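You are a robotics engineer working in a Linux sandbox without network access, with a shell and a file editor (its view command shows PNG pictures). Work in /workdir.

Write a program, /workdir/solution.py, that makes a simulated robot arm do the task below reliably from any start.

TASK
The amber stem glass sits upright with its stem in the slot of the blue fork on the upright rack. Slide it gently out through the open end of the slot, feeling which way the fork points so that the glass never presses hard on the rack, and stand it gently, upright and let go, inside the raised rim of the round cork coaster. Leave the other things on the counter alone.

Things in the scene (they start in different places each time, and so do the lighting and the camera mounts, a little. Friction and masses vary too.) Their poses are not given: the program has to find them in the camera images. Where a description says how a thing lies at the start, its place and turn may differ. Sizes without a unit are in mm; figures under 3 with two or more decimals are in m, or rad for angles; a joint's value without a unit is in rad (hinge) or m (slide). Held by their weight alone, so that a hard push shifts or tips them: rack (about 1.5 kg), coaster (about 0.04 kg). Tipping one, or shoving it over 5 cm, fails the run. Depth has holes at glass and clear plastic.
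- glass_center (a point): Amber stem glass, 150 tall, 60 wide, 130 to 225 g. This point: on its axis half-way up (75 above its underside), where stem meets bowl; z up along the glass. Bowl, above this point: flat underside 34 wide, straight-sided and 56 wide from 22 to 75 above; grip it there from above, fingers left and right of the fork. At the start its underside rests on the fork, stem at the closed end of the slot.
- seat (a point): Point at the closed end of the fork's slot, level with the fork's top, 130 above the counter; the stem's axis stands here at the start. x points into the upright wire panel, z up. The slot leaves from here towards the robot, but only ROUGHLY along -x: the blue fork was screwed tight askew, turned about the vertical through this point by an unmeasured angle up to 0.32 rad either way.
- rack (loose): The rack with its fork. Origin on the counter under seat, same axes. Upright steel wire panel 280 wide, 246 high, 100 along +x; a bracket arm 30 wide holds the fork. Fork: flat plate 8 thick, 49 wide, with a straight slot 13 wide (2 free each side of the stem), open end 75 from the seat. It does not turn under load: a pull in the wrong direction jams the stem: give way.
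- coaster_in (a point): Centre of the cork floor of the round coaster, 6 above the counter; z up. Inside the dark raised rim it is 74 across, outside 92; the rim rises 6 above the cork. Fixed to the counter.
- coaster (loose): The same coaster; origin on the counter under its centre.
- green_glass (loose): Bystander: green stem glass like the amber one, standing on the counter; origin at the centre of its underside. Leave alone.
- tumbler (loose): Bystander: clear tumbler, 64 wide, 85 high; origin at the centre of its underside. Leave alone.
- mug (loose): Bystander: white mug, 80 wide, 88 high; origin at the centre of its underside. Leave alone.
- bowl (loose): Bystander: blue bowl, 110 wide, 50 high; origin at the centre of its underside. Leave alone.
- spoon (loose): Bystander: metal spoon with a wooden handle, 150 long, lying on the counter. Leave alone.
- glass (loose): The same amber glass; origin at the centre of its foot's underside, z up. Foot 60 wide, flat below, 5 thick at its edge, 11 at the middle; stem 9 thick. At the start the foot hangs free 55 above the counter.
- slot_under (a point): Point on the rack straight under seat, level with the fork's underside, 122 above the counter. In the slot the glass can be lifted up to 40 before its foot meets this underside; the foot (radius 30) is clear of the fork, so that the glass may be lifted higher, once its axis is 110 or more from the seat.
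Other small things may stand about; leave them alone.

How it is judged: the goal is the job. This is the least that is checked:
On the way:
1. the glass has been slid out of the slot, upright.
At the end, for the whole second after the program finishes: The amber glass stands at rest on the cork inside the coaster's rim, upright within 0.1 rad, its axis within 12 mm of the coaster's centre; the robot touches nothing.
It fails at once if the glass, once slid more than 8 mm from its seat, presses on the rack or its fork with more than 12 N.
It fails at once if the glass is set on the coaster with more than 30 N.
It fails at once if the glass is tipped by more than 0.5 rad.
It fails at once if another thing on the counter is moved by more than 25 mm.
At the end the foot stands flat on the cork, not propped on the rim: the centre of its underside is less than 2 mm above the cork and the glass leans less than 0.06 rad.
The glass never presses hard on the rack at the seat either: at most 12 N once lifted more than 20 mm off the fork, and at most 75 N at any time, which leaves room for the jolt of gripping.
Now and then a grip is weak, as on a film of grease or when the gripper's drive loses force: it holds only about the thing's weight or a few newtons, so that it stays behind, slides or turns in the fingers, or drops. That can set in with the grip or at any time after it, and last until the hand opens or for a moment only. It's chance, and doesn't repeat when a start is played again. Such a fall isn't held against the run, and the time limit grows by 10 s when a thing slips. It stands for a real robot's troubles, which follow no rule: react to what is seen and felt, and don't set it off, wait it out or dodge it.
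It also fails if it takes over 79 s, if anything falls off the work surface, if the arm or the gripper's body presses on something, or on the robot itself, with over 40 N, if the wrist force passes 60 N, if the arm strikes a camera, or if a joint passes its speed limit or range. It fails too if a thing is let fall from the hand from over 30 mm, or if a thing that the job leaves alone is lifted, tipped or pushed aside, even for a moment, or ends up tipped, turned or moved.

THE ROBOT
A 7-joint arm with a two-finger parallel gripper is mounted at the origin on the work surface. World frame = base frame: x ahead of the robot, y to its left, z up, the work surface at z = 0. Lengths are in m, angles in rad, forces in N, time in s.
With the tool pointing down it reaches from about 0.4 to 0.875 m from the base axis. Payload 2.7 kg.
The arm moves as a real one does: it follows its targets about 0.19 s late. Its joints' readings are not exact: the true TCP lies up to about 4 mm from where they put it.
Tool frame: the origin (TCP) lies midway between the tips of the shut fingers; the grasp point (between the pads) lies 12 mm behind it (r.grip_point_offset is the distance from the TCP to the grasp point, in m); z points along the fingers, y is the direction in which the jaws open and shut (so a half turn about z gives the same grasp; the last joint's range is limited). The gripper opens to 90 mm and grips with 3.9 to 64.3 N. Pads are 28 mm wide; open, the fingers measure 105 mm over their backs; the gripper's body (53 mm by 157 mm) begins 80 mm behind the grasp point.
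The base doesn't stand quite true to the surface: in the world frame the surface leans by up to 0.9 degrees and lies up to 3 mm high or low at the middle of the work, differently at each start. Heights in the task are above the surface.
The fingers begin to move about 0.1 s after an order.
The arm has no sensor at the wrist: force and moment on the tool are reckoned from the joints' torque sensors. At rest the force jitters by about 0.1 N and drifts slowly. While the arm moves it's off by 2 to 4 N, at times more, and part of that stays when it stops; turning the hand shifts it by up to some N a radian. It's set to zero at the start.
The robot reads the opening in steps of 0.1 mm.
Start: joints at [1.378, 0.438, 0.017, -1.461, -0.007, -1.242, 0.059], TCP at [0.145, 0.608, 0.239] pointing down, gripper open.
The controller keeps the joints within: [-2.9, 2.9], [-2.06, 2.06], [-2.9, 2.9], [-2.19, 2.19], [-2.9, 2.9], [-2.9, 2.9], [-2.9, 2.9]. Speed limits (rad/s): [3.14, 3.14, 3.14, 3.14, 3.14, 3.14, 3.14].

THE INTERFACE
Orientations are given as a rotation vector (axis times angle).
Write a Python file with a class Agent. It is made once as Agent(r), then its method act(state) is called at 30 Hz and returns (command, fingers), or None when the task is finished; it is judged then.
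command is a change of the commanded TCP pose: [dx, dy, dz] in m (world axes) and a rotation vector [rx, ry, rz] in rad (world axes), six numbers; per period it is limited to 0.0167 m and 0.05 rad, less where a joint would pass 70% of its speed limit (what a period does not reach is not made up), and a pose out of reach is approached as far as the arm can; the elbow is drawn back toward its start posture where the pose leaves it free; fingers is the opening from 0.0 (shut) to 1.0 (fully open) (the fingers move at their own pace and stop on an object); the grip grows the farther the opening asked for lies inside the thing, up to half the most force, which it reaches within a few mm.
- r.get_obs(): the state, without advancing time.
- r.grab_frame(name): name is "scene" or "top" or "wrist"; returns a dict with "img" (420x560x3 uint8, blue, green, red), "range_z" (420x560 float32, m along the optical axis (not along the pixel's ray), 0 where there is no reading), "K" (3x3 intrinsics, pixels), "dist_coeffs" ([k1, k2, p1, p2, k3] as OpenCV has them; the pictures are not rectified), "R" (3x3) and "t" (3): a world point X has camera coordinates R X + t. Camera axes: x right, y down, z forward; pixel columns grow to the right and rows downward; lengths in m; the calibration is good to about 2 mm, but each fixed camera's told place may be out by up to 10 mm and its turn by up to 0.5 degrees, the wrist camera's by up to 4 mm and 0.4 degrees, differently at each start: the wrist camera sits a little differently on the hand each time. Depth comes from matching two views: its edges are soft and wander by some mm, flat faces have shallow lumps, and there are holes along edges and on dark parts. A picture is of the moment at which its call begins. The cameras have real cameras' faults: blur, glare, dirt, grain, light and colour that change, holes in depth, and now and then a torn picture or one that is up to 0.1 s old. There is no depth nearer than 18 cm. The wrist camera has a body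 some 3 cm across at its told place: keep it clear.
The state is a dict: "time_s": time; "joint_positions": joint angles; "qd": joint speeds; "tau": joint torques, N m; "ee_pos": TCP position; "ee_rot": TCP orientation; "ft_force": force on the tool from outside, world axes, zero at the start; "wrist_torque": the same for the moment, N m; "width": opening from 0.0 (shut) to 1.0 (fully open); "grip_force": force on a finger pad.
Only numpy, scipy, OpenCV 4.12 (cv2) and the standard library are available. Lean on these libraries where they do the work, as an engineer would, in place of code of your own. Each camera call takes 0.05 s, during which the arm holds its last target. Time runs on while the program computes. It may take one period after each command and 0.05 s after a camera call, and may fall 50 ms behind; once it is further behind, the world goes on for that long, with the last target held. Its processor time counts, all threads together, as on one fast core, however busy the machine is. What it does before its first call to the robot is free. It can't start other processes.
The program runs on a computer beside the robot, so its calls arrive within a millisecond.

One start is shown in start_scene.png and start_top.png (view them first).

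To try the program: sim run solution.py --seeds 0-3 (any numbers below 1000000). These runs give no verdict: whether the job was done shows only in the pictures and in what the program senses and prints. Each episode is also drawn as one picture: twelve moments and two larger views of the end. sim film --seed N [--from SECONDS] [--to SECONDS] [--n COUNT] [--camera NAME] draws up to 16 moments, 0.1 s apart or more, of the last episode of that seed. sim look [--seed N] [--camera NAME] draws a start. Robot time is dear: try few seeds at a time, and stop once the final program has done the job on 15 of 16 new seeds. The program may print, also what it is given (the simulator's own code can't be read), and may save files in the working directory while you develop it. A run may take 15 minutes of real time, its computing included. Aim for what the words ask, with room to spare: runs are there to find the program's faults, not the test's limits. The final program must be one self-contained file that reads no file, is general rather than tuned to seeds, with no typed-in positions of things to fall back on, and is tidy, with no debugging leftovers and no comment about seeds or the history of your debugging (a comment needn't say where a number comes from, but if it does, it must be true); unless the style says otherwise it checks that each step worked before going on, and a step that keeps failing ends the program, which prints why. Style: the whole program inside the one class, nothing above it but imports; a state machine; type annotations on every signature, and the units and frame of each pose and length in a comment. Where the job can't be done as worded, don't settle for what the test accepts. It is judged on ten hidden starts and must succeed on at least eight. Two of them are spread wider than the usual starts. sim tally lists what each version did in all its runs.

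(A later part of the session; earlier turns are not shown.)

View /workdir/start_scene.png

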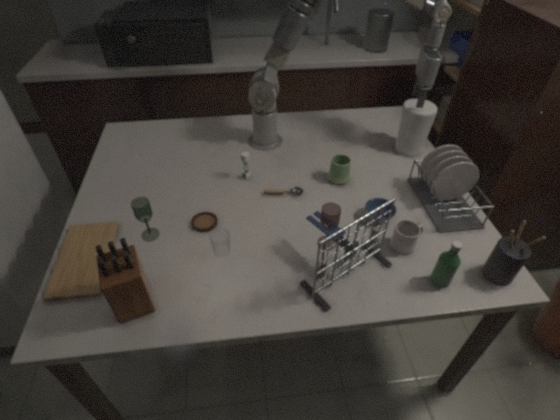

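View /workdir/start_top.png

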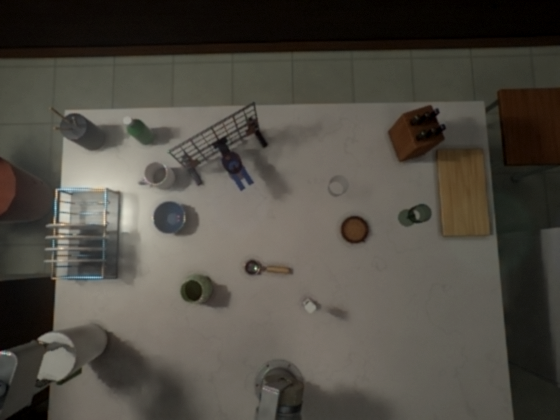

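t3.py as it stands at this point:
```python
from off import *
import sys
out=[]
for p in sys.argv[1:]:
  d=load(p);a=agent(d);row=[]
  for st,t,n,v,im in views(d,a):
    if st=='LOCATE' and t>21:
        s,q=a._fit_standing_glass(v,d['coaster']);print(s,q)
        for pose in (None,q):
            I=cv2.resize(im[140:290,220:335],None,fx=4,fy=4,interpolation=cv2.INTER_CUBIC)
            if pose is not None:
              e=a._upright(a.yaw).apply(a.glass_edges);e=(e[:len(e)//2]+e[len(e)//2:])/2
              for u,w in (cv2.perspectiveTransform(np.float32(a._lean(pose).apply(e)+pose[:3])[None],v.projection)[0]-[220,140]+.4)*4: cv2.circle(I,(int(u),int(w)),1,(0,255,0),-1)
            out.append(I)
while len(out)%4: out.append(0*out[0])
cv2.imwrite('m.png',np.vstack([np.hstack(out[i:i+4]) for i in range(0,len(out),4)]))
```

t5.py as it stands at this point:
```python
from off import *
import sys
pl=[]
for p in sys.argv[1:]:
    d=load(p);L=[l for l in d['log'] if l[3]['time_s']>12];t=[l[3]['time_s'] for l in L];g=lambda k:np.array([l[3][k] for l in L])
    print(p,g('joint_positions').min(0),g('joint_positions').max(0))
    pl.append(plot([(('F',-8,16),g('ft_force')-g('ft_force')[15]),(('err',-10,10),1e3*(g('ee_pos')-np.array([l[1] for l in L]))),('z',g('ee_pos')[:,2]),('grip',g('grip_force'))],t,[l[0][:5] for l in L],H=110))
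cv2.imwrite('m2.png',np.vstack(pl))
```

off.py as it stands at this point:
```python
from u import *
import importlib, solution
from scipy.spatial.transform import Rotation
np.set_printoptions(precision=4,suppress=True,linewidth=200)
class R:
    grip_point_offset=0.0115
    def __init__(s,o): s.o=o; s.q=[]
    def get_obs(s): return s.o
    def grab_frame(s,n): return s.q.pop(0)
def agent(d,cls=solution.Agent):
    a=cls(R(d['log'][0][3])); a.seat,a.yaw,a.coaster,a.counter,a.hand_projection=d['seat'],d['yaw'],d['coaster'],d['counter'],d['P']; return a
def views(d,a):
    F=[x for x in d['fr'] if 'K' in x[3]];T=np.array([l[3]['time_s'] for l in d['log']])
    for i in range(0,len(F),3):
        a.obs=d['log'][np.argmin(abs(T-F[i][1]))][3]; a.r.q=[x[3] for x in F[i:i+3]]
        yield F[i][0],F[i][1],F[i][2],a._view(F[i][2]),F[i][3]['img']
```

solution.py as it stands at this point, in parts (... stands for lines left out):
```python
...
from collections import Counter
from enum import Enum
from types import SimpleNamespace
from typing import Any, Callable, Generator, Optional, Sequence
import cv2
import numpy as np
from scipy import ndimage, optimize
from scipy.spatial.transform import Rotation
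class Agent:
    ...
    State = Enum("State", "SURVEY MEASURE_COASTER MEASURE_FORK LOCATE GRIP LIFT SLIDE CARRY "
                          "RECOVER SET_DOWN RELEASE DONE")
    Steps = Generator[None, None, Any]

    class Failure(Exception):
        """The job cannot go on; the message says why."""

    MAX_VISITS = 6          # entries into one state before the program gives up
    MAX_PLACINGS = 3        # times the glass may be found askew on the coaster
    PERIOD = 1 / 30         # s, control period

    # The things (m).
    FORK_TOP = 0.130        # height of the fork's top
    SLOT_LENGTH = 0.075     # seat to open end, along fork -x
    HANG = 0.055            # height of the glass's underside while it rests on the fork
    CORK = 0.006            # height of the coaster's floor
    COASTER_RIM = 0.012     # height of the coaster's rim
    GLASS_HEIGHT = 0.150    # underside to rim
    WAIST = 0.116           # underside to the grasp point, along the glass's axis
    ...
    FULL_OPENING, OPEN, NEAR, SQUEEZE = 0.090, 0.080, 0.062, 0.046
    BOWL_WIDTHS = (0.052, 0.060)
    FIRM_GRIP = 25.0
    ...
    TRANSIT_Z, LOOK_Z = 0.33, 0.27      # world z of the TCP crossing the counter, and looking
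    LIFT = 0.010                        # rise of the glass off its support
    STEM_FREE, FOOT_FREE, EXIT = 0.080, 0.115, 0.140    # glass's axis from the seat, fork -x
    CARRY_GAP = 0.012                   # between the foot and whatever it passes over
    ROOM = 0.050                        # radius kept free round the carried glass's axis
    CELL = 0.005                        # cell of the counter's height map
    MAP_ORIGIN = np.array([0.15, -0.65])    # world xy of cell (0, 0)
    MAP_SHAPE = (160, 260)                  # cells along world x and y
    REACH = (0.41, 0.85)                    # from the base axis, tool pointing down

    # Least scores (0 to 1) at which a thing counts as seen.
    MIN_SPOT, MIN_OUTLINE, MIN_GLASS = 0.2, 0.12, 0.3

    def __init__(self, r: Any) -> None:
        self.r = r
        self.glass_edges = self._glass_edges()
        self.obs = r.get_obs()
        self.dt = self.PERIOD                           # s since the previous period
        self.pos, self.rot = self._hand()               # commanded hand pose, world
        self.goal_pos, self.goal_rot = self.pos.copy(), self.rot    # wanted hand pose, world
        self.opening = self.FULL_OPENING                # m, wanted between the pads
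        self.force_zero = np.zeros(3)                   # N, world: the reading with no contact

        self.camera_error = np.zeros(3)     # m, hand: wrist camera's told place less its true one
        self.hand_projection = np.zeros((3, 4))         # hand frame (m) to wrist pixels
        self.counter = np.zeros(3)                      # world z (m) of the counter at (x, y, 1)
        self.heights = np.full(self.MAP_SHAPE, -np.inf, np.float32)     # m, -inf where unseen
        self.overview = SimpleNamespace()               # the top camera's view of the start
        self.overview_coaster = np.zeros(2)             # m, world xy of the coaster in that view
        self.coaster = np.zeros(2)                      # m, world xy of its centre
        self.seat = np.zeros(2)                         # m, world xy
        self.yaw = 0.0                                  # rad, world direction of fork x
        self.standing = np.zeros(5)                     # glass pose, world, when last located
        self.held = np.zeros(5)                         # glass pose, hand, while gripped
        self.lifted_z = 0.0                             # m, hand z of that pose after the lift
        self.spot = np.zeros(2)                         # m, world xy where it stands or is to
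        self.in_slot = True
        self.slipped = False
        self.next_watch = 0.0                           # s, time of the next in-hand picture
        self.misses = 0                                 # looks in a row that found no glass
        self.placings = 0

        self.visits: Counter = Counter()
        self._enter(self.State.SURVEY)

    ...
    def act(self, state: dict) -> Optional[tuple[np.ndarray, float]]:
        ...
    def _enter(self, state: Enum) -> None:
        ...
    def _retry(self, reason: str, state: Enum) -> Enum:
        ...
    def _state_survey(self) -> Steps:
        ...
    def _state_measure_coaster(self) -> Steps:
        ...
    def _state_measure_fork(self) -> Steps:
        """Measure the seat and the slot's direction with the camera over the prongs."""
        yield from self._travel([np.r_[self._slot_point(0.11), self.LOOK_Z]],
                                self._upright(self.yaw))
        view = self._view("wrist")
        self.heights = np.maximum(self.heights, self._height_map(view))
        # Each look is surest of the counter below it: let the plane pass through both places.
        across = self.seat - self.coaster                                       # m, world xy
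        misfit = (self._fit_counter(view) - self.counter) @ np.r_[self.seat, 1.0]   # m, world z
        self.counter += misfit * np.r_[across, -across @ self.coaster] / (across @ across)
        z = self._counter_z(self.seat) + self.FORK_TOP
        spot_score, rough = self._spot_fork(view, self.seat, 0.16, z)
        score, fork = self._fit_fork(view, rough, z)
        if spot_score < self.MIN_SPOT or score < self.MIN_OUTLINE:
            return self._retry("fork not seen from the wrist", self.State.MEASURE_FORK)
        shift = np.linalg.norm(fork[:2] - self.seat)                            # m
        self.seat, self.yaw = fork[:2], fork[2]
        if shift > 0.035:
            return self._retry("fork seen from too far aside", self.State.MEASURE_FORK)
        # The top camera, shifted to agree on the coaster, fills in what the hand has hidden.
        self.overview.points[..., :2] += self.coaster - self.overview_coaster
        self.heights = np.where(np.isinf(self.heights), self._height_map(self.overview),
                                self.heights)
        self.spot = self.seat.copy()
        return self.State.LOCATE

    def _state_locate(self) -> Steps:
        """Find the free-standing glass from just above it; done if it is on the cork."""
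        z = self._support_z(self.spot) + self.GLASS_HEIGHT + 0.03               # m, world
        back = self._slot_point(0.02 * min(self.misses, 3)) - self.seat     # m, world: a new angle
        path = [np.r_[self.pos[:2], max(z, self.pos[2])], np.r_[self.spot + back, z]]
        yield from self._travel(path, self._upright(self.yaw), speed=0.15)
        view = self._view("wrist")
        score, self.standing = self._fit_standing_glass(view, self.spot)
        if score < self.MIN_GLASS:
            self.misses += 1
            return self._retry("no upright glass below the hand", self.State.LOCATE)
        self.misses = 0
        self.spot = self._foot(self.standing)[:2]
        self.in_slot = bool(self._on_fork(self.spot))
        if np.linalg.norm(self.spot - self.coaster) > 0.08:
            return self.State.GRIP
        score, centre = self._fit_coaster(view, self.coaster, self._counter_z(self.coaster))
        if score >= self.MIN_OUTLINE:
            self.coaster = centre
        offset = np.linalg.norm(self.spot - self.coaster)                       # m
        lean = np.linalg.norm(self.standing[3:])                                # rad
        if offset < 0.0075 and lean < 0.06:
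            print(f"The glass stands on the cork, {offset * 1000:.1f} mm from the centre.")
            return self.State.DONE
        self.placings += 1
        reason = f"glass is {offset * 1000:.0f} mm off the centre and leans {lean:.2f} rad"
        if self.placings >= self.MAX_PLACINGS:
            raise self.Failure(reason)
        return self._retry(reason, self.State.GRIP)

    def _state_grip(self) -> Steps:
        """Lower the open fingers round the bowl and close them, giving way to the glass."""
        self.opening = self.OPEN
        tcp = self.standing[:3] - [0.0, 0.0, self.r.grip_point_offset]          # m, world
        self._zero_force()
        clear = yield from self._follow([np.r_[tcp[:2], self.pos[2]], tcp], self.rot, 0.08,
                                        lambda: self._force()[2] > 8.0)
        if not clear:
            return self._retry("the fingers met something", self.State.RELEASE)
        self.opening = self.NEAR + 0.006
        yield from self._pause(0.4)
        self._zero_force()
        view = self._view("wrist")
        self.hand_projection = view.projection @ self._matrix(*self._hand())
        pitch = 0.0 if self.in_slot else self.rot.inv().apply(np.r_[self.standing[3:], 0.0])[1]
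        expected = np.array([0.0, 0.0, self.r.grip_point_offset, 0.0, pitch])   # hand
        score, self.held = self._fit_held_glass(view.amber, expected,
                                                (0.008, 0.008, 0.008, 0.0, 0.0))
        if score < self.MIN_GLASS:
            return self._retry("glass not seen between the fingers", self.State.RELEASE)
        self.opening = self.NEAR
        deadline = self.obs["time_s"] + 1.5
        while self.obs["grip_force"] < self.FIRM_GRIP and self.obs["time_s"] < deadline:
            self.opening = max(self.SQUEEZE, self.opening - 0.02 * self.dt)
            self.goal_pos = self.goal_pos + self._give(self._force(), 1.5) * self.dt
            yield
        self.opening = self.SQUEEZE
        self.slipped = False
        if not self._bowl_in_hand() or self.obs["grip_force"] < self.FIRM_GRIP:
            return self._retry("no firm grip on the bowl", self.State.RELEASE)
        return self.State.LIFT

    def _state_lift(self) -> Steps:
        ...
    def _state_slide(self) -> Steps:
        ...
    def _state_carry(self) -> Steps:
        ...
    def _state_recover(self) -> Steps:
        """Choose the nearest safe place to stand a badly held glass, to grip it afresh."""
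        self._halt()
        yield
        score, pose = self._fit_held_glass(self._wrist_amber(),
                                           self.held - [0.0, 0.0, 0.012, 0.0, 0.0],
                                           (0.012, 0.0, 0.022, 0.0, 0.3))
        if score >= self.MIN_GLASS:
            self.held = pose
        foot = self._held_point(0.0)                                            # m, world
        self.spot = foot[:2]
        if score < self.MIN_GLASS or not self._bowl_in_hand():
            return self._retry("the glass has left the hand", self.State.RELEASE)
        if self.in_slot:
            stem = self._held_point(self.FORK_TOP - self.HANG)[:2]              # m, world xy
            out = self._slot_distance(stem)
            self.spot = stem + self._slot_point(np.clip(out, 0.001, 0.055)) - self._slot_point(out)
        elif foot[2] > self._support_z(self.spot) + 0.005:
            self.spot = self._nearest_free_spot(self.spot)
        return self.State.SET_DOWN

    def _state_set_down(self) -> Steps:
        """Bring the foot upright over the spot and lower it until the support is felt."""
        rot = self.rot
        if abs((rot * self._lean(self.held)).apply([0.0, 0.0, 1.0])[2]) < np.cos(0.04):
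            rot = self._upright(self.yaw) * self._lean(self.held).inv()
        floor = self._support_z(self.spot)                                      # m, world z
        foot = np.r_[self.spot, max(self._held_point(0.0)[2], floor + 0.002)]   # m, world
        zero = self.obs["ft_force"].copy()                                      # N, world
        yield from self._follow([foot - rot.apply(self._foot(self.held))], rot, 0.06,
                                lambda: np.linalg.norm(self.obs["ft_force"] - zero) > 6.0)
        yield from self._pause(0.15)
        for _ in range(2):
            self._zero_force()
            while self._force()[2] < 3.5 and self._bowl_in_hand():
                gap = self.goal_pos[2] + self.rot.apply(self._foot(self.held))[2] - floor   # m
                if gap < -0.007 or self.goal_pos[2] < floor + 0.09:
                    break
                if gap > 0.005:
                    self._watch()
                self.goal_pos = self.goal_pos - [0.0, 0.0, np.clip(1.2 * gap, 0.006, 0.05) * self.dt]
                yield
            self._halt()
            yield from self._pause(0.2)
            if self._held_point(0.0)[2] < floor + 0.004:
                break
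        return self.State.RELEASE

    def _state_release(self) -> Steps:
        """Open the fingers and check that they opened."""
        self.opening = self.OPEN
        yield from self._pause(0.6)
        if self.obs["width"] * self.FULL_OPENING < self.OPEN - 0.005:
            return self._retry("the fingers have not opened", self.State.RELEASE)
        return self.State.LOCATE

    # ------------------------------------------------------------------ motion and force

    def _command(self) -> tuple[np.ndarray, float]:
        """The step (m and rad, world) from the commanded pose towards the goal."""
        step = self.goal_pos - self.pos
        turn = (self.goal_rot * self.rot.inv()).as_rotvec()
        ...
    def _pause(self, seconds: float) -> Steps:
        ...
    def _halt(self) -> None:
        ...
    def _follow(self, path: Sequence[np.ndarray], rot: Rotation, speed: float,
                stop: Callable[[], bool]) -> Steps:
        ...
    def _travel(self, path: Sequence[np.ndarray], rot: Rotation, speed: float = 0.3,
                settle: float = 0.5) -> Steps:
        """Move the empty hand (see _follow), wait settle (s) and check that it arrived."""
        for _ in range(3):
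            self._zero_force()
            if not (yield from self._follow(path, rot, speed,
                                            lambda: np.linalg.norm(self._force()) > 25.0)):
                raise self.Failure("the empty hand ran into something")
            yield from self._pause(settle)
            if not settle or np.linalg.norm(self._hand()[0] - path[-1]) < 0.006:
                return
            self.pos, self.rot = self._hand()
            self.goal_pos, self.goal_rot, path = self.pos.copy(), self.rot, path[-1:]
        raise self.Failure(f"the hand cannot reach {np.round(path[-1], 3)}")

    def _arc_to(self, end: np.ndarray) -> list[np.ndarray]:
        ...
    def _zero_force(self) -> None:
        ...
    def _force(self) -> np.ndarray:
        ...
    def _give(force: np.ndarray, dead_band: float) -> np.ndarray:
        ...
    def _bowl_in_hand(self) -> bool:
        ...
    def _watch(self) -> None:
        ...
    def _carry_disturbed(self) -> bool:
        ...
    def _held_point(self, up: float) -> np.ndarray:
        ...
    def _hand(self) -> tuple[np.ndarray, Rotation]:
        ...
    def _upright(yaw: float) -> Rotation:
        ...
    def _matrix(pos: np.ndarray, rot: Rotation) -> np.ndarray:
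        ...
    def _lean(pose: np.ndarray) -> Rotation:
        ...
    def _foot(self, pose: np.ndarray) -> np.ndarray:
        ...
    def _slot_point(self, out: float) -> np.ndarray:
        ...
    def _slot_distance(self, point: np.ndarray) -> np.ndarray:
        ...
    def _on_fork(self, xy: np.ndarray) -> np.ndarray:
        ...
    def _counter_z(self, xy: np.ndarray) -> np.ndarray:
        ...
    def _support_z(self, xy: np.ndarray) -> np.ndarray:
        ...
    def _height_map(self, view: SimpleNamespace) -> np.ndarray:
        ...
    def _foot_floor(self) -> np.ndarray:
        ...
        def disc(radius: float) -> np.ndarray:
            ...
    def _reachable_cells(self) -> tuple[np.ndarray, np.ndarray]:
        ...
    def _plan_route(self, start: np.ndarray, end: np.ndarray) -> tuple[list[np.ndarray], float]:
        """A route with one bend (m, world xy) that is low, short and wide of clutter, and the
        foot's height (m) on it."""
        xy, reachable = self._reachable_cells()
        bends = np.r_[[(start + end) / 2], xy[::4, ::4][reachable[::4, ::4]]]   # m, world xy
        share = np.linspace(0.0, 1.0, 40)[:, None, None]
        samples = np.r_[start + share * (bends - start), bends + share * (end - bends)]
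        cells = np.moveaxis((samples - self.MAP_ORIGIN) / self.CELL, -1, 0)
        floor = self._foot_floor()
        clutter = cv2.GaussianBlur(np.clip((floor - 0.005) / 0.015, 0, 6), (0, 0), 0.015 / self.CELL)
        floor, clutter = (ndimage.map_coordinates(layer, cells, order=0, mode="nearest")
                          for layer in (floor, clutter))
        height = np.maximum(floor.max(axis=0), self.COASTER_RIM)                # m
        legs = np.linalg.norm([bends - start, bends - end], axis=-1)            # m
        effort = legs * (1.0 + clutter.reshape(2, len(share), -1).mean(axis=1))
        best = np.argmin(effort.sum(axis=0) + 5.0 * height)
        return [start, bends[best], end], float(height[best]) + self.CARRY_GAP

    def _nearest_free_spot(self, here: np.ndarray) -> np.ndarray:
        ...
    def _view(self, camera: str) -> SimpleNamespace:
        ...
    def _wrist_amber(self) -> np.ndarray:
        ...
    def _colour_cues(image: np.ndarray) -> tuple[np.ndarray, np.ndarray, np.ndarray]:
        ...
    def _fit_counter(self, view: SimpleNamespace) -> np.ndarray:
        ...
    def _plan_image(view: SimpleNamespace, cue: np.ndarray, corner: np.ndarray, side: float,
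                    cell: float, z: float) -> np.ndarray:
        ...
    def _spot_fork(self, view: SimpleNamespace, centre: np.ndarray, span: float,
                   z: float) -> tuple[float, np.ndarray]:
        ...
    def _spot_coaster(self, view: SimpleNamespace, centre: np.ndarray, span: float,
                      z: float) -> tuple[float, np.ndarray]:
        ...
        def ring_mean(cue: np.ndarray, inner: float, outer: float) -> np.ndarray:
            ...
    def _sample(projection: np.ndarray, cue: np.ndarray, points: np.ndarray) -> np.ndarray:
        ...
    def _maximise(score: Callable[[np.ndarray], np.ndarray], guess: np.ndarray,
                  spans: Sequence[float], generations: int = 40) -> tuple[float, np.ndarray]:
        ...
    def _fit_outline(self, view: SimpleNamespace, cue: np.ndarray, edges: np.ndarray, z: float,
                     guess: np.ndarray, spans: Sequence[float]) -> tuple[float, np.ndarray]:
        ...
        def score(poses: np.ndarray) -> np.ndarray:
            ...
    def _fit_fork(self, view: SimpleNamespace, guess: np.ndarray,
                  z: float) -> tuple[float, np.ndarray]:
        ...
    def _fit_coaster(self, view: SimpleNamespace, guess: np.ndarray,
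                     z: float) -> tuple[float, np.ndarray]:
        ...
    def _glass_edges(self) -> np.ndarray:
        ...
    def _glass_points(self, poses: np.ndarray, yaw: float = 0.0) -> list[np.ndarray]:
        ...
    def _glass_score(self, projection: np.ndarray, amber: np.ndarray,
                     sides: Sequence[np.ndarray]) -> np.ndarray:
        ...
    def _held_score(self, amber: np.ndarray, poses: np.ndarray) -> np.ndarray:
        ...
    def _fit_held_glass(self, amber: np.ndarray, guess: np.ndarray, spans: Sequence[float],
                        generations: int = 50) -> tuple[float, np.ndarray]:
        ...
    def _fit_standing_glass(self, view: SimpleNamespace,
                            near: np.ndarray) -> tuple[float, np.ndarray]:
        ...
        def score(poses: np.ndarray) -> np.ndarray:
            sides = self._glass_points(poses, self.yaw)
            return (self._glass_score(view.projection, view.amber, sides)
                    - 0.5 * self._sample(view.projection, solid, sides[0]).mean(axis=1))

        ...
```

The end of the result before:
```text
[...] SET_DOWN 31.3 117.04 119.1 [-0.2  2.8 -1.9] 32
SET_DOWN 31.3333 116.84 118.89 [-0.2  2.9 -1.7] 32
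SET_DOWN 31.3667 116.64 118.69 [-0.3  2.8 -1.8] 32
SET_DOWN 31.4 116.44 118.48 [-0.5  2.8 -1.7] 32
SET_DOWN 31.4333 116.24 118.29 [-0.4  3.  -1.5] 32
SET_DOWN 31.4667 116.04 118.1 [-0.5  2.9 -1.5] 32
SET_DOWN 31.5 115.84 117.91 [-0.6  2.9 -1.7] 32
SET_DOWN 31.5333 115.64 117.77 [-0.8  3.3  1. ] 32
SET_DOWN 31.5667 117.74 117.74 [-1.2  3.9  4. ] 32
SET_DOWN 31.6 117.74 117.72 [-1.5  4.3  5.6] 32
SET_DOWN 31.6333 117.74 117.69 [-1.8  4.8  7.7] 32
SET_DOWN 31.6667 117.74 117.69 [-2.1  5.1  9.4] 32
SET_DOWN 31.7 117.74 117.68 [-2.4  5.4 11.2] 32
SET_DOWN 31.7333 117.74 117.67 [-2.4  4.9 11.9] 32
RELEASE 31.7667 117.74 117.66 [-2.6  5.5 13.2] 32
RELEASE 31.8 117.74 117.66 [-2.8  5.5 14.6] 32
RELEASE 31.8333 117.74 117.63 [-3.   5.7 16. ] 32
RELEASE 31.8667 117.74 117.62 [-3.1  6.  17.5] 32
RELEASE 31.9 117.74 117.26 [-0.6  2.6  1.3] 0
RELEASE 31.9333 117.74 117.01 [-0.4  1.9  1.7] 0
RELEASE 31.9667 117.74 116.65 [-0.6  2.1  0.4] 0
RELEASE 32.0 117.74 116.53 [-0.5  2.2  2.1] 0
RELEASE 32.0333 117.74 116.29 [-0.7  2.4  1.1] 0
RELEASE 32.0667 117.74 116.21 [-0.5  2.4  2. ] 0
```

```bash
cd /workdir; cat > e3.py <<'E'
exec(open('ed.py').read())
a=s.index("    def _state_set_down");b=s.index("    def _state_release")
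s=s[:a]+'''    def _state_set_down(self) -> Steps:
        """Bring the foot upright over the spot and lower it until the support is felt."""
        rot = self.rot
        if (rot * self._lean(self.held)).apply([0.0, 0.0, 1.0])[2] < np.cos(0.05):
            rot = self._upright(self.yaw) * self._lean(self.held).inv()
        floor = self._support_z(self.spot)                                      # m, world z
        foot = np.r_[self.spot, max(self._held_point(0.0)[2], floor + 0.003)]   # m, world
        tcp = foot - rot.apply(self._foot(self.held))                           # m, world
        self._zero_force()
        for _ in range(2):
            clear = yield from self._follow([tcp], rot, 0.06,
                                            lambda: np.linalg.norm(self._force()) > 5.0)
            yield from self._pause(0.3)
            if not clear or self._arrived(0.004):
                break
        # The force on the fork must stay small, so there the glass is let go just short of it.
        touch, least_gap = (2.5, 0.001) if self.in_slot else (3.5, -0.006)      # N, m
        for _ in range(2):
            self._zero_force()
            while self._force()[2] < touch and self._bowl_in_hand():
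                gap = self._held_point(0.0)[2] - floor                          # m
                if gap < least_gap:
                    break
                if gap > 0.005:
                    self._watch()
                speed = np.clip(1.2 * (gap - 0.002), 0.004, 0.04)               # m/s
                self.goal_pos = self.goal_pos - [0.0, 0.0, speed * self.dt]
                yield
            # The arm goes on pressing for a while after a halt, so it is drawn back a little.
            self.goal_pos = self._hand()[0] + [0.0, 0.0, 0.002]
            if self._held_point(0.0)[2] < floor + 0.005 or not self._bowl_in_hand():
                break
            yield from self._pause(0.5)
        return self.State.RELEASE

'''+s[b:]
rep("""            if not settle or np.linalg.norm(self._hand()[0] - path[-1]) < 0.006:
                return
            self.pos, self.rot = self._hand()
            self.goal_pos, self.goal_rot, path = self.pos.copy(), self.rot, path[-1:]
        raise self.Failure(f"the hand cannot reach {np.round(path[-1], 3)}")
""","""            if not settle or self._arrived(0.006):
                return
            path = path[-1:]
        raise self.Failure(f"the hand cannot reach {np.round(path[-1], 3)}")

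    def _arrived(self, tolerance: float) -> bool:
        \"\"\"Whether the resting hand is within tolerance (m) of its goal. If not, the controller
        has cut some steps short, and the commanded pose is taken afresh from the readings.\"\"\"
        if np.linalg.norm(self._hand()[0] - self.goal_pos) < tolerance:
            return True
        self.pos, self.rot = self._hand()
        self.goal_pos, self.goal_rot = self.pos.copy(), self.rot
        return False
""")
rep("""        yield from self._travel([np.r_[self._slot_point(0.11), self.LOOK_Z]],
                                self._upright(self.yaw))
""","""        xy = self._slot_point(0.11)                                             # m, world
        xy *= max(1.0, self.REACH[0] / np.linalg.norm(xy))
        yield from self._travel([np.r_[xy, self.LOOK_Z]], self._upright(self.yaw))
""")
rep("REACH = (0.41, 0.85)","REACH = (0.40, 0.85)")
rep("""        clutter = cv2.GaussianBlur(np.clip((floor - 0.005) / 0.015, 0, 6), (0, 0), 0.015 / self.CELL)
""","""        clutter = np.clip((floor - 0.005) / 0.015, 0, 6)
        clutter = cv2.GaussianBlur(clutter, (0, 0), 0.015 / self.CELL) + 6.0 * ~reachable
""")
rep("""        self.misses = 0
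        self.spot = self._foot""","""        first_look, self.misses = self.misses == 0, 0
        self.spot = self._foot""")
rep("""        self.placings += 1
        reason = f"glass is {offset * 1000:.0f} mm off the centre and leans {lean:.2f} rad"
""","""        reason = f"glass is {offset * 1000:.0f} mm off the centre and leans {lean:.2f} rad"
        if first_look:
            self.misses = 1
            return self._retry(reason + "; looking again", self.State.LOCATE)
        self.placings += 1
""")
rep("# looks in a row that found no glass","# doubtful looks at the glass in a row")
rep("MAX_VISITS = 6 ","MAX_VISITS = 8 ")
rep("""        0.05 m of near (m, world xy). Where there is depth there is no glass.\"\"\"""","""        0.05 m of near (m, world xy). Where there is depth there is no glass, and of two poses
        that fit alike the more upright one wins.\"\"\"""")
rep("""sides[0]).mean(axis=1))""","""sides[0]).mean(axis=1)
                    - 0.3 * np.linalg.norm(poses[:, 3:], axis=1))""")
rep("        if score < self.MIN_GLASS:\n            self.misses += 1","        if score < self.MIN_STANDING:\n            self.misses += 1")
rep("MIN_SPOT, MIN_OUTLINE, MIN_GLASS = 0.2, 0.12, 0.3","MIN_SPOT, MIN_OUTLINE, MIN_STANDING, MIN_HELD = 0.2, 0.12, 0.25, 0.25")
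s=s.replace("MIN_GLASS","MIN_HELD")
open('solution.py','w').write(s)
E
python3 e3.py; python3 t3.py old/t_0.590* d/t_0.590*; mv d/t_* old/
cat > fault.py <<'E'

Dev = Agent
class Agent(Dev):
    done = False; t0 = None
    def _state_slide(s):
        if MODE == 'heading' and not s.done:
            s.done = True; g = super()._state_slide(); y = s.yaw; s.yaw = y + ARG; next(g); s.yaw = y; yield
            return (yield from g)
        return (yield from super()._state_slide())
    def act(s, st):
        if s.t0 and not s.done and HIDE: st = dict(st, grip_force=32.)
        return super().act(st)
    def hook(s, c):
        if MODE == 'heading' or s.done: return c
        t = s.obs['time_s']
        if s.t0 is None:
            if MODE == 'slot' and s.state.name == 'SLIDE' and s._slot_distance(s._held_point(.075)) > ARG or MODE == 'carry' and s.state.name == 'CARRY' and np.linalg.norm(s._held_point(0.)[:2] - s.coaster) < ARG:
                s.t0 = t; s.w = s.obs['width']; s.notes.append(f'<<LOOSE {t:.2f}>>')
        if s.t0:
            if s.state.name == 'RELEASE' or t - s.t0 > DUR: s.done = True; return c
            return c[0], s.w + 0.6 / 90
        return c
E
cat > ft.sh <<'E'
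# name seed mode arg dur hide
(cat solution.py devtail.py; echo "MODE='$3';ARG=$4;DUR=$5;HIDE=$6"; cat fault.py) > f_$1.py; sim run f_$1.py --seeds $2
E
bash ft.sh a 13 heading 0.25 0 0; bash ft.sh b 14 slot 0.04 99 1;  bash ft.sh d 15 carry 0.13 99 1
```

```text
0.37136499293598135 [ 0.585  -0.3621  0.131   0.0343 -0.1   ]
0.3933098328098466 [ 0.585  -0.3621  0.131   0.0371 -0.093 ]
0.37462963927919274 [ 0.5837 -0.3624  0.128   0.0374 -0.1051]
0.39078484974245126 [ 0.5852 -0.3622  0.131   0.0358 -0.1028]
0.3747518383909272 [ 0.5848 -0.362   0.131   0.0387 -0.1028]
0.3517537020369587 [ 0.5892 -0.361   0.128  -0.0025  0.0153]
0.3640384934239023 [ 0.5857 -0.3651  0.128  -0.0041  0.0114]
seed 13: ran (31.54 s, 0.68 s of it while the program computed)
  peaks (forces smoothed over 0.04 s; joint_speed as a share of its limit): {'wrist_N': 2.85, 'joint_speed': 0.36}
  printed:
    The glass stands on the cork, 2.8 mm from the centre.
    | SURVEY@0.0 sf0.65 sc0.70 | MEASURE_COASTER@1.0 sc0.96 C0.43[ 0.5838 -0.2631] sc0.95 C0.43[ 0.5821 -0.2658] | MEASURE_FORK@7.5 sf0.68 F0.61[ 0.63   0.016 -0.147] e[ 2.1 -2.6  0. ] | LOCATE@9.5 S0.67[630  15 176  22   5] | GRIP@11.4 G0.63[-1 -1  9  0  0] | LIFT@14.0 G0.51[ 0  1 10  0  0] | SLIDE@14.8 | CARRY@19.9 route [[0.49, 0.01], [0.47, -0.03], [0.58, -0.26]] h0.032 | SET_DOWN@24.7 held[ 0.1  1.4 10.1  0.  26.4] gap0.7 | RELEASE@27.8 | LOCATE@28.4 S0.79[ 582 -264  125   -1   10] C0.42[ 0.579  -0.2621] | DONE@29.9
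    peakF {'GRIP': 2.6, 'LIFT': 6.2, 'SLIDE': 5.8, 'CARRY': 3.2, 'SET_DOWN': 3.7}
    watch n 62 min stay 0.45 max gain 0.1
    /workdir/d/t_0.630_+0.016_8724.pkl
seed 13 drawn, picture: /workdir/pics/film_18_13.png
1 run
seed 14: ran (39.38 s, 0.65 s of it while the program computed)
  peaks (forces smoothed over 0.04 s; joint_speed as a share of its limit): {'wrist_N': 3.19, 'joint_speed': 0.37}
  printed:
    17.1 s, SLIDE: the grip is failing in the slot
    The glass stands on the cork, 1.7 mm from the centre.
    | SURVEY@0.0 sf0.61 sc0.75 | MEASURE_COASTER@0.9 sc0.96 C0.40[ 0.4335 -0.2766] sc0.96 C0.45[ 0.4333 -0.2763] | MEASURE_FORK@7.3 sf0.65 F0.61[0.598 0.118 0.598] e[-0.4  0.2  0. ] | LOCATE@9.4 S0.66[598 118 175   6  15] | GRIP@11.2 G0.59[-2 -1  8  0  0] | LIFT@13.9 G0.59[-1 -1  8  0  0] | SLIDE@14.7 <<LOOSE 16.82>> !!the grip is failing in the slot | RECOVER@17.1 G0.77[ 4 -1 -3  0  0] | SET_DOWN@17.2 held[ 3.9 -0.8 -2.5  0.   0.3] gap0.8 | RELEASE@19.1 | LOCATE@19.8 S0.69[562  92 175 -16  -9] | GRIP@21.1 G0.60[-2  1  9  0  0] | LIFT@23.8 G0.57[-2  0  8  0  0] | SLIDE@24.6 | CARRY@27.3 route [[0.48, 0.04], [0.51, -0.07], [0.43, -0.28]] h0.025 | SET_DOWN@32.6 held[-1.2 -0.5  9.   0.   9.3] gap-0.8 | RELEASE@35.6 | LOCATE@36.2 S0.74[ 435 -275  126   -7   -4] C0.44[ 0.4336 -0.2762] | DONE@37.7
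    peakF {'GRIP': 2.2, 'LIFT': 4.8, 'SLIDE': 4.7, 'CARRY': 4.0, 'SET_DOWN': 3.1}
    watch n 66 min stay -0.03 max gain 0.76
    /workdir/d/t_0.598_+0.118_8893.pkl
seed 14 drawn, picture: /workdir/pics/film_19_14.png
1 run
seed 15: ran (41.02 s, 0.78 s of it while the program computed)
  peaks (forces smoothed over 0.04 s; joint_speed as a share of its limit): {'wrist_N': 2.45, 'joint_speed': 0.37}
  printed:
    22.9 s, CARRY: the grip is failing
    The glass stands on the cork, 2.1 mm from the centre.
    | SURVEY@0.0 sf0.60 sc0.67 | MEASURE_COASTER@0.9 sc0.93 C0.46[ 0.5303 -0.2115] sc0.91 C0.46[ 0.5353 -0.2112] | MEASURE_FORK@7.2 sf0.67 F0.55[ 0.599  0.025 -0.45 ] e[-0.2  5.2  0. ] | LOCATE@9.2 S0.59[598  22 174   2  18] | GRIP@11.0 G0.52[ 1  0 10  0  0] | LIFT@13.7 G0.51[ 1 -2 10  0  0] | SLIDE@14.5 | CARRY@19.1 route [[0.47, 0.08], [0.43, 0.03], [0.53, -0.22]] h0.032 <<LOOSE 22.66>> !!the grip is failing | RECOVER@22.9 G0.78[ -4  -2 -23   0  18] | SET_DOWN@23.1 held[ -4.1  -1.6 -23.4   0.   18.3] gap-6.1 | RELEASE@26.5 | LOCATE@27.1 S0.83[ 494 -133  117   17    6] | GRIP@28.4 G0.68[ 0  0  9  0 13] | LIFT@31.0 G0.65[ 1 -1 10  0 13] | CARRY@31.8 route [[0.49, -0.13], [0.53, -0.21], [0.53, -0.22]] h0.025 | SET_DOWN@34.2 held[ 0.7 -1.  10.   0.  22.1] gap-0.3 | RELEASE@37.2 | LOCATE@37.8 S0.75[ 535 -216  122   16    2] C0.48[ 0.5332 -0.2156] | DONE@39.2
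    peakF {'GRIP': 2.5, 'LIFT': 3.8, 'SLIDE': 2.7, 'CARRY': 3.4, 'SET_DOWN': 2.1}
    watch n 68 min stay 0.07 max gain 0.24
    /workdir/d/t_0.599_+0.025_9070.pkl
seed 15 drawn, picture: /workdir/pics/film_20_15.png
1 run
```

```bash
cd /workdir; cat > e4.py <<'E'
exec(open('ed.py').read())
rep("""        if self.in_slot:
            stem = self._held_point(self.FORK_TOP - self.HANG)[:2]              # m, world xy
            out = self._slot_distance(stem)
            self.spot = stem + self._slot_point(np.clip(out, 0.001, 0.055)) - self._slot_point(out)
        elif foot[2] > self._support_z(self.spot) + 0.005:
            self.spot = self._nearest_free_spot(self.spot)
        return self.State.SET_DOWN
""","""        landed = foot[2] < self._support_z(self.spot) + 0.004
        if self.in_slot:
            stem = self._held_point(self.FORK_TOP - self.HANG)[:2]              # m, world xy
            out = self._slot_distance(stem)
            self.spot = stem + self._slot_point(np.clip(out, 0.001, 0.055)) - self._slot_point(out)
        elif not landed:
            self.spot = self._nearest_free_spot(self.spot)
        if landed and abs(pose[4]) < 0.06 and np.linalg.norm(self.spot - foot[:2]) < 0.005:
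            return self.State.RELEASE
        return self.State.SET_DOWN
""")
open('solution.py','w').write(s)
E
python3 e4.py; python3 t5.py d/t_0.630*; bash ft.sh a 16 slot 0.064 99 1;  bash ft.sh b 17 slot 0.082 99 1
```

View /workdir/m2.png

```text
d/t_0.630_+0.016_8724.pkl [-0.376   0.2783 -0.1016 -1.9548 -0.0022 -1.239  -0.2509] [ 0.1363  0.5765  0.0046 -1.4438  0.0456 -0.9098  0.2242]
seed 16: ran (41.18 s, 1.66 s of it while the program computed)
  peaks (forces smoothed over 0.04 s; joint_speed as a share of its limit): {'wrist_N': 10.76, 'joint_speed': 0.36}
  printed:
    22.7 s, CARRY: the grip is failing
    26.2 s, LOCATE: glass is 8 mm off the centre and leans 0.10 rad; looking again
    27.7 s, LOCATE: glass is 9 mm off the centre and leans 0.10 rad
    The glass stands on the cork, 5.6 mm from the centre.
    | SURVEY@0.0 sf0.52 sc0.62 | MEASURE_COASTER@1.2 sc0.83 C0.37[ 0.5576 -0.2268] sc0.91 C0.43[ 0.5574 -0.2251] | MEASURE_FORK@7.5 sf0.60 F0.59[ 0.622 -0.04   0.02 ] e[-1.7  0.8  0. ] | LOCATE@9.1 S0.69[622 -41 178  15  12] | GRIP@11.0 G0.61[-1 -1  9  0  0] | LIFT@13.6 G0.65[-1  0 10  0  0] | SLIDE@14.4 <<LOOSE 17.46>> | CARRY@19.0 route [[0.48, -0.04], [0.45, -0.09], [0.56, -0.23]] h0.025 !!the grip is failing | RECOVER@22.7 G0.67[ 1  0 -4  0 39] | SET_DOWN@22.8 held[ 0.5  0.4 -4.4  0.  38.7] gap2.6 | RELEASE@24.3 | LOCATE@24.9 S0.51[ 562 -227  134   71   72] C0.37[ 0.5587 -0.2246] !!glass is 8 mm off the centre and leans 0.10 rad; looking again | LOCATE@26.2 S0.59[ 560 -227  130   72   70] C0.36[ 0.5591 -0.2242] !!glass is 9 mm off the centre and leans 0.10 rad | GRIP@27.7 G0.36[ 0 -2 11  0 69] | LIFT@30.8 G0.34[ 1 -1 12  0 69] | CARRY@31.6 route [[0.55, -0.23], [0.56, -0.23], [0.56, -0.22]] h0.025 | SET_DOWN@32.7 held[ 0.7 -0.9 11.9  0.  68.9] gap7.4 | RELEASE@37.3 | LOCATE@37.9 S0.64[ 561 -213  130  -10    1] C0.38[ 0.559  -0.2195] | DONE@39.3
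    peakF {'GRIP': 2.2, 'LIFT': 4.1, 'SLIDE': 3.4, 'CARRY': 3.1, 'SET_DOWN': 12.8}
    watch n 72 min stay 0.16 max gain 0.56
    /workdir/d/t_0.622_-0.040_9575.pkl
seed 16 drawn, picture: /workdir/pics/film_21_16.png
1 run
seed 17: ran (31.81 s, 1.12 s of it while the program computed)
  peaks (forces smoothed over 0.04 s; joint_speed as a share of its limit): {'wrist_N': 4.07, 'joint_speed': 0.37}
  printed:
    The glass stands on the cork, 2.0 mm from the centre.
    | SURVEY@0.0 sf0.61 sc0.73 | MEASURE_COASTER@1.1 sc0.96 C0.43[ 0.5042 -0.2433] sc0.97 C0.43[ 0.5052 -0.2463] | MEASURE_FORK@7.4 sf0.62 F0.61[ 0.619  0.054 -0.206] e[3.3 0.2 0. ] | LOCATE@9.4 S0.70[618  52 178  32  -1] | GRIP@11.4 G0.66[-1 -1  7  0  0] | LIFT@14.2 G0.59[0 1 8 0 0] | SLIDE@15.0 <<LOOSE 18.80>> | CARRY@19.6 route [[0.48, 0.08], [0.45, 0.03], [0.5, -0.25]] h0.032 | SET_DOWN@24.9 held[ 0.5  1.1 10.7  0.   4.8] gap0.9 | RELEASE@27.9 | LOCATE@28.5 S0.83[ 502 -246  124    3   -4] C0.42[ 0.5011 -0.245 ] | DONE@29.9
    peakF {'GRIP': 2.3, 'LIFT': 4.3, 'SLIDE': 4.0, 'CARRY': 3.2, 'SET_DOWN': 3.5}
    watch n 63 min stay 0.5 max gain 0.06
    /workdir/d/t_0.619_+0.054_9922.pkl
seed 17 drawn, picture: /workdir/pics/film_22_17.png
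1 run
```

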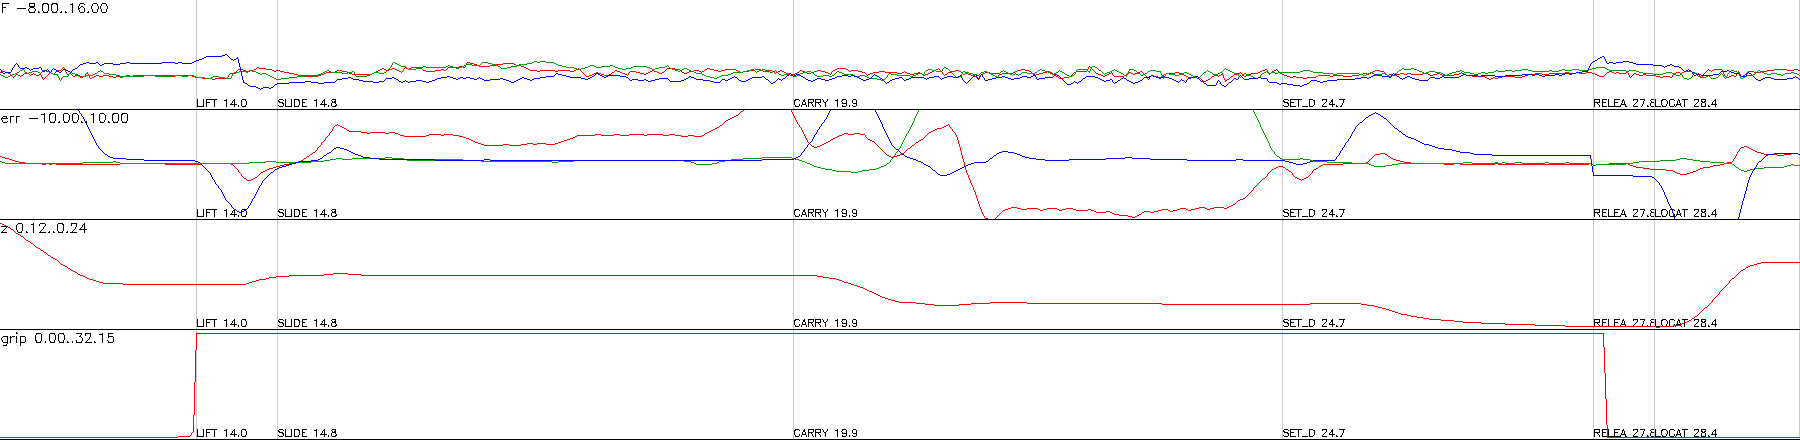

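```bash
cd /workdir; python3 -c "
from off import *
d=load(glob.glob('d/t_0.630*')[0]);a=agent(d);n=np.array([-np.sin(a.yaw),np.cos(a.yaw)])
for l in [l for l in d['log'] if l[0]=='SLIDE'][::6]: p=l[3]['ee_pos'];print(round(a._slot_distance(p)*1e3),round((p[:2]-a.seat)@n*1e3,1),l[2].round(1))
F=[x for x in d['fr'] if x[0]=='SLIDE'];c=lambda x:cv2.resize(x[3]['img'][60:320,200:350],None,fx=1.8,fy=1.8,interpolation=cv2.INTER_CUBIC)
r1=np.hstack([c(F[i]) for i in np.linspace(0,len(F)-1,7).astype(int)])
d=load(glob.glob('d/t_0.622*')[0]);print([(x[0],x[1]) for x in d['fr'] if x[1]>22]);F=d['fr'];T=np.array([x[1] for x in F])
r2=np.hstack([c(F[np.argmin(abs(T-t))]) for t in (22.3,22.8,26.2,30,31.6,33.5,39.3)])
cv2.imwrite('m.png',np.vstack([r1,r2]))"; python3 t5.py d/t_0.622*
```

View /workdir/m.png

View /workdir/m2.png

```text
1 -0.9 [ 1.1 -0.5 -4.6]
0 -0.9 [ 0.5  1.4 -4.3]
5 -2.1 [ 0.   1.3 -3.8]
13 -3.8 [ 1.6  0.7 -4.2]
19 -5.6 [ 1.3  1.7 -4.4]
26 -7.3 [ 1.1  2.2 -3.5]
32 -8.9 [ 1.7  2.7 -3.5]
38 -10.5 [ 2.1  2.8 -3.8]
42 -11.4 [ 2.2  2.9 -3.8]
46 -12.5 [ 1.2  3.3 -3.1]
51 -13.4 [ 1.1  2.  -3.4]
57 -15.1 [-0.1  2.3 -3.4]
63 -16.5 [ 0.8  1.9 -3.9]
71 -18.2 [ 0.4  2.1 -3.5]
77 -19.7 [ 0.2  1.9 -3.7]
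84 -22.0 [ 1.  -0.3 -4.4]
92 -23.3 [ 0.5  1.1 -4.1]
105 -26.4 [ 1.2  1.  -4.6]
[('CARRY', 22.1417), ('CARRY', 22.325), ('CARRY', 22.5083), ('CARRY', 22.6917), ('CARRY', 22.6917), ('RECOVER', 22.825), ('SET_DOWN', 23.8417), ('SET_DOWN', 23.8417), ('LOCATE', 26.2417), ('LOCATE', 26.2417), ('LOCATE', 26.2417), ('LOCATE', 27.7167), ('LOCATE', 27.7167), ('LOCATE', 27.7167), ('GRIP', 30.3167), ('GRIP', 30.3167), ('GRIP', 30.3167), ('LIFT', 31.6333), ('LIFT', 31.6333), ('LIFT', 31.6333), ('CARRY', 31.6333), ('CARRY', 31.8667), ('CARRY', 32.05), ('CARRY', 32.2333), ('CARRY', 32.4167), ('CARRY', 32.7333), ('SET_DOWN', 33.65), ('SET_DOWN', 33.65), ('SET_DOWN', 33.85), ('SET_DOWN', 34.0333), ('SET_DOWN', 34.2167), ('SET_DOWN', 34.2167), ('SET_DOWN', 34.4167), ('SET_DOWN', 34.6), ('SET_DOWN', 34.7833), ('SET_DOWN', 35.4333), ('SET_DOWN', 35.6167), ('SET_DOWN', 35.8), ('SET_DOWN', 35.9833), ('SET_DOWN', 36.1667), ('SET_DOWN', 36.35), ('SET_DOWN', 36.5333), ('SET_DOWN', 36.7167), ('LOCATE', 39.3333), ('LOCATE', 39.3333), ('LOCATE', 39.3333)]
d/t_0.622_-0.040_9575.pkl [-0.3291  0.2647 -0.1073 -1.9833  0.0044 -1.1864 -0.3844] [ 0.0369  0.5126 -0.0084 -1.4942  0.0448 -0.8764 -0.0356]
```

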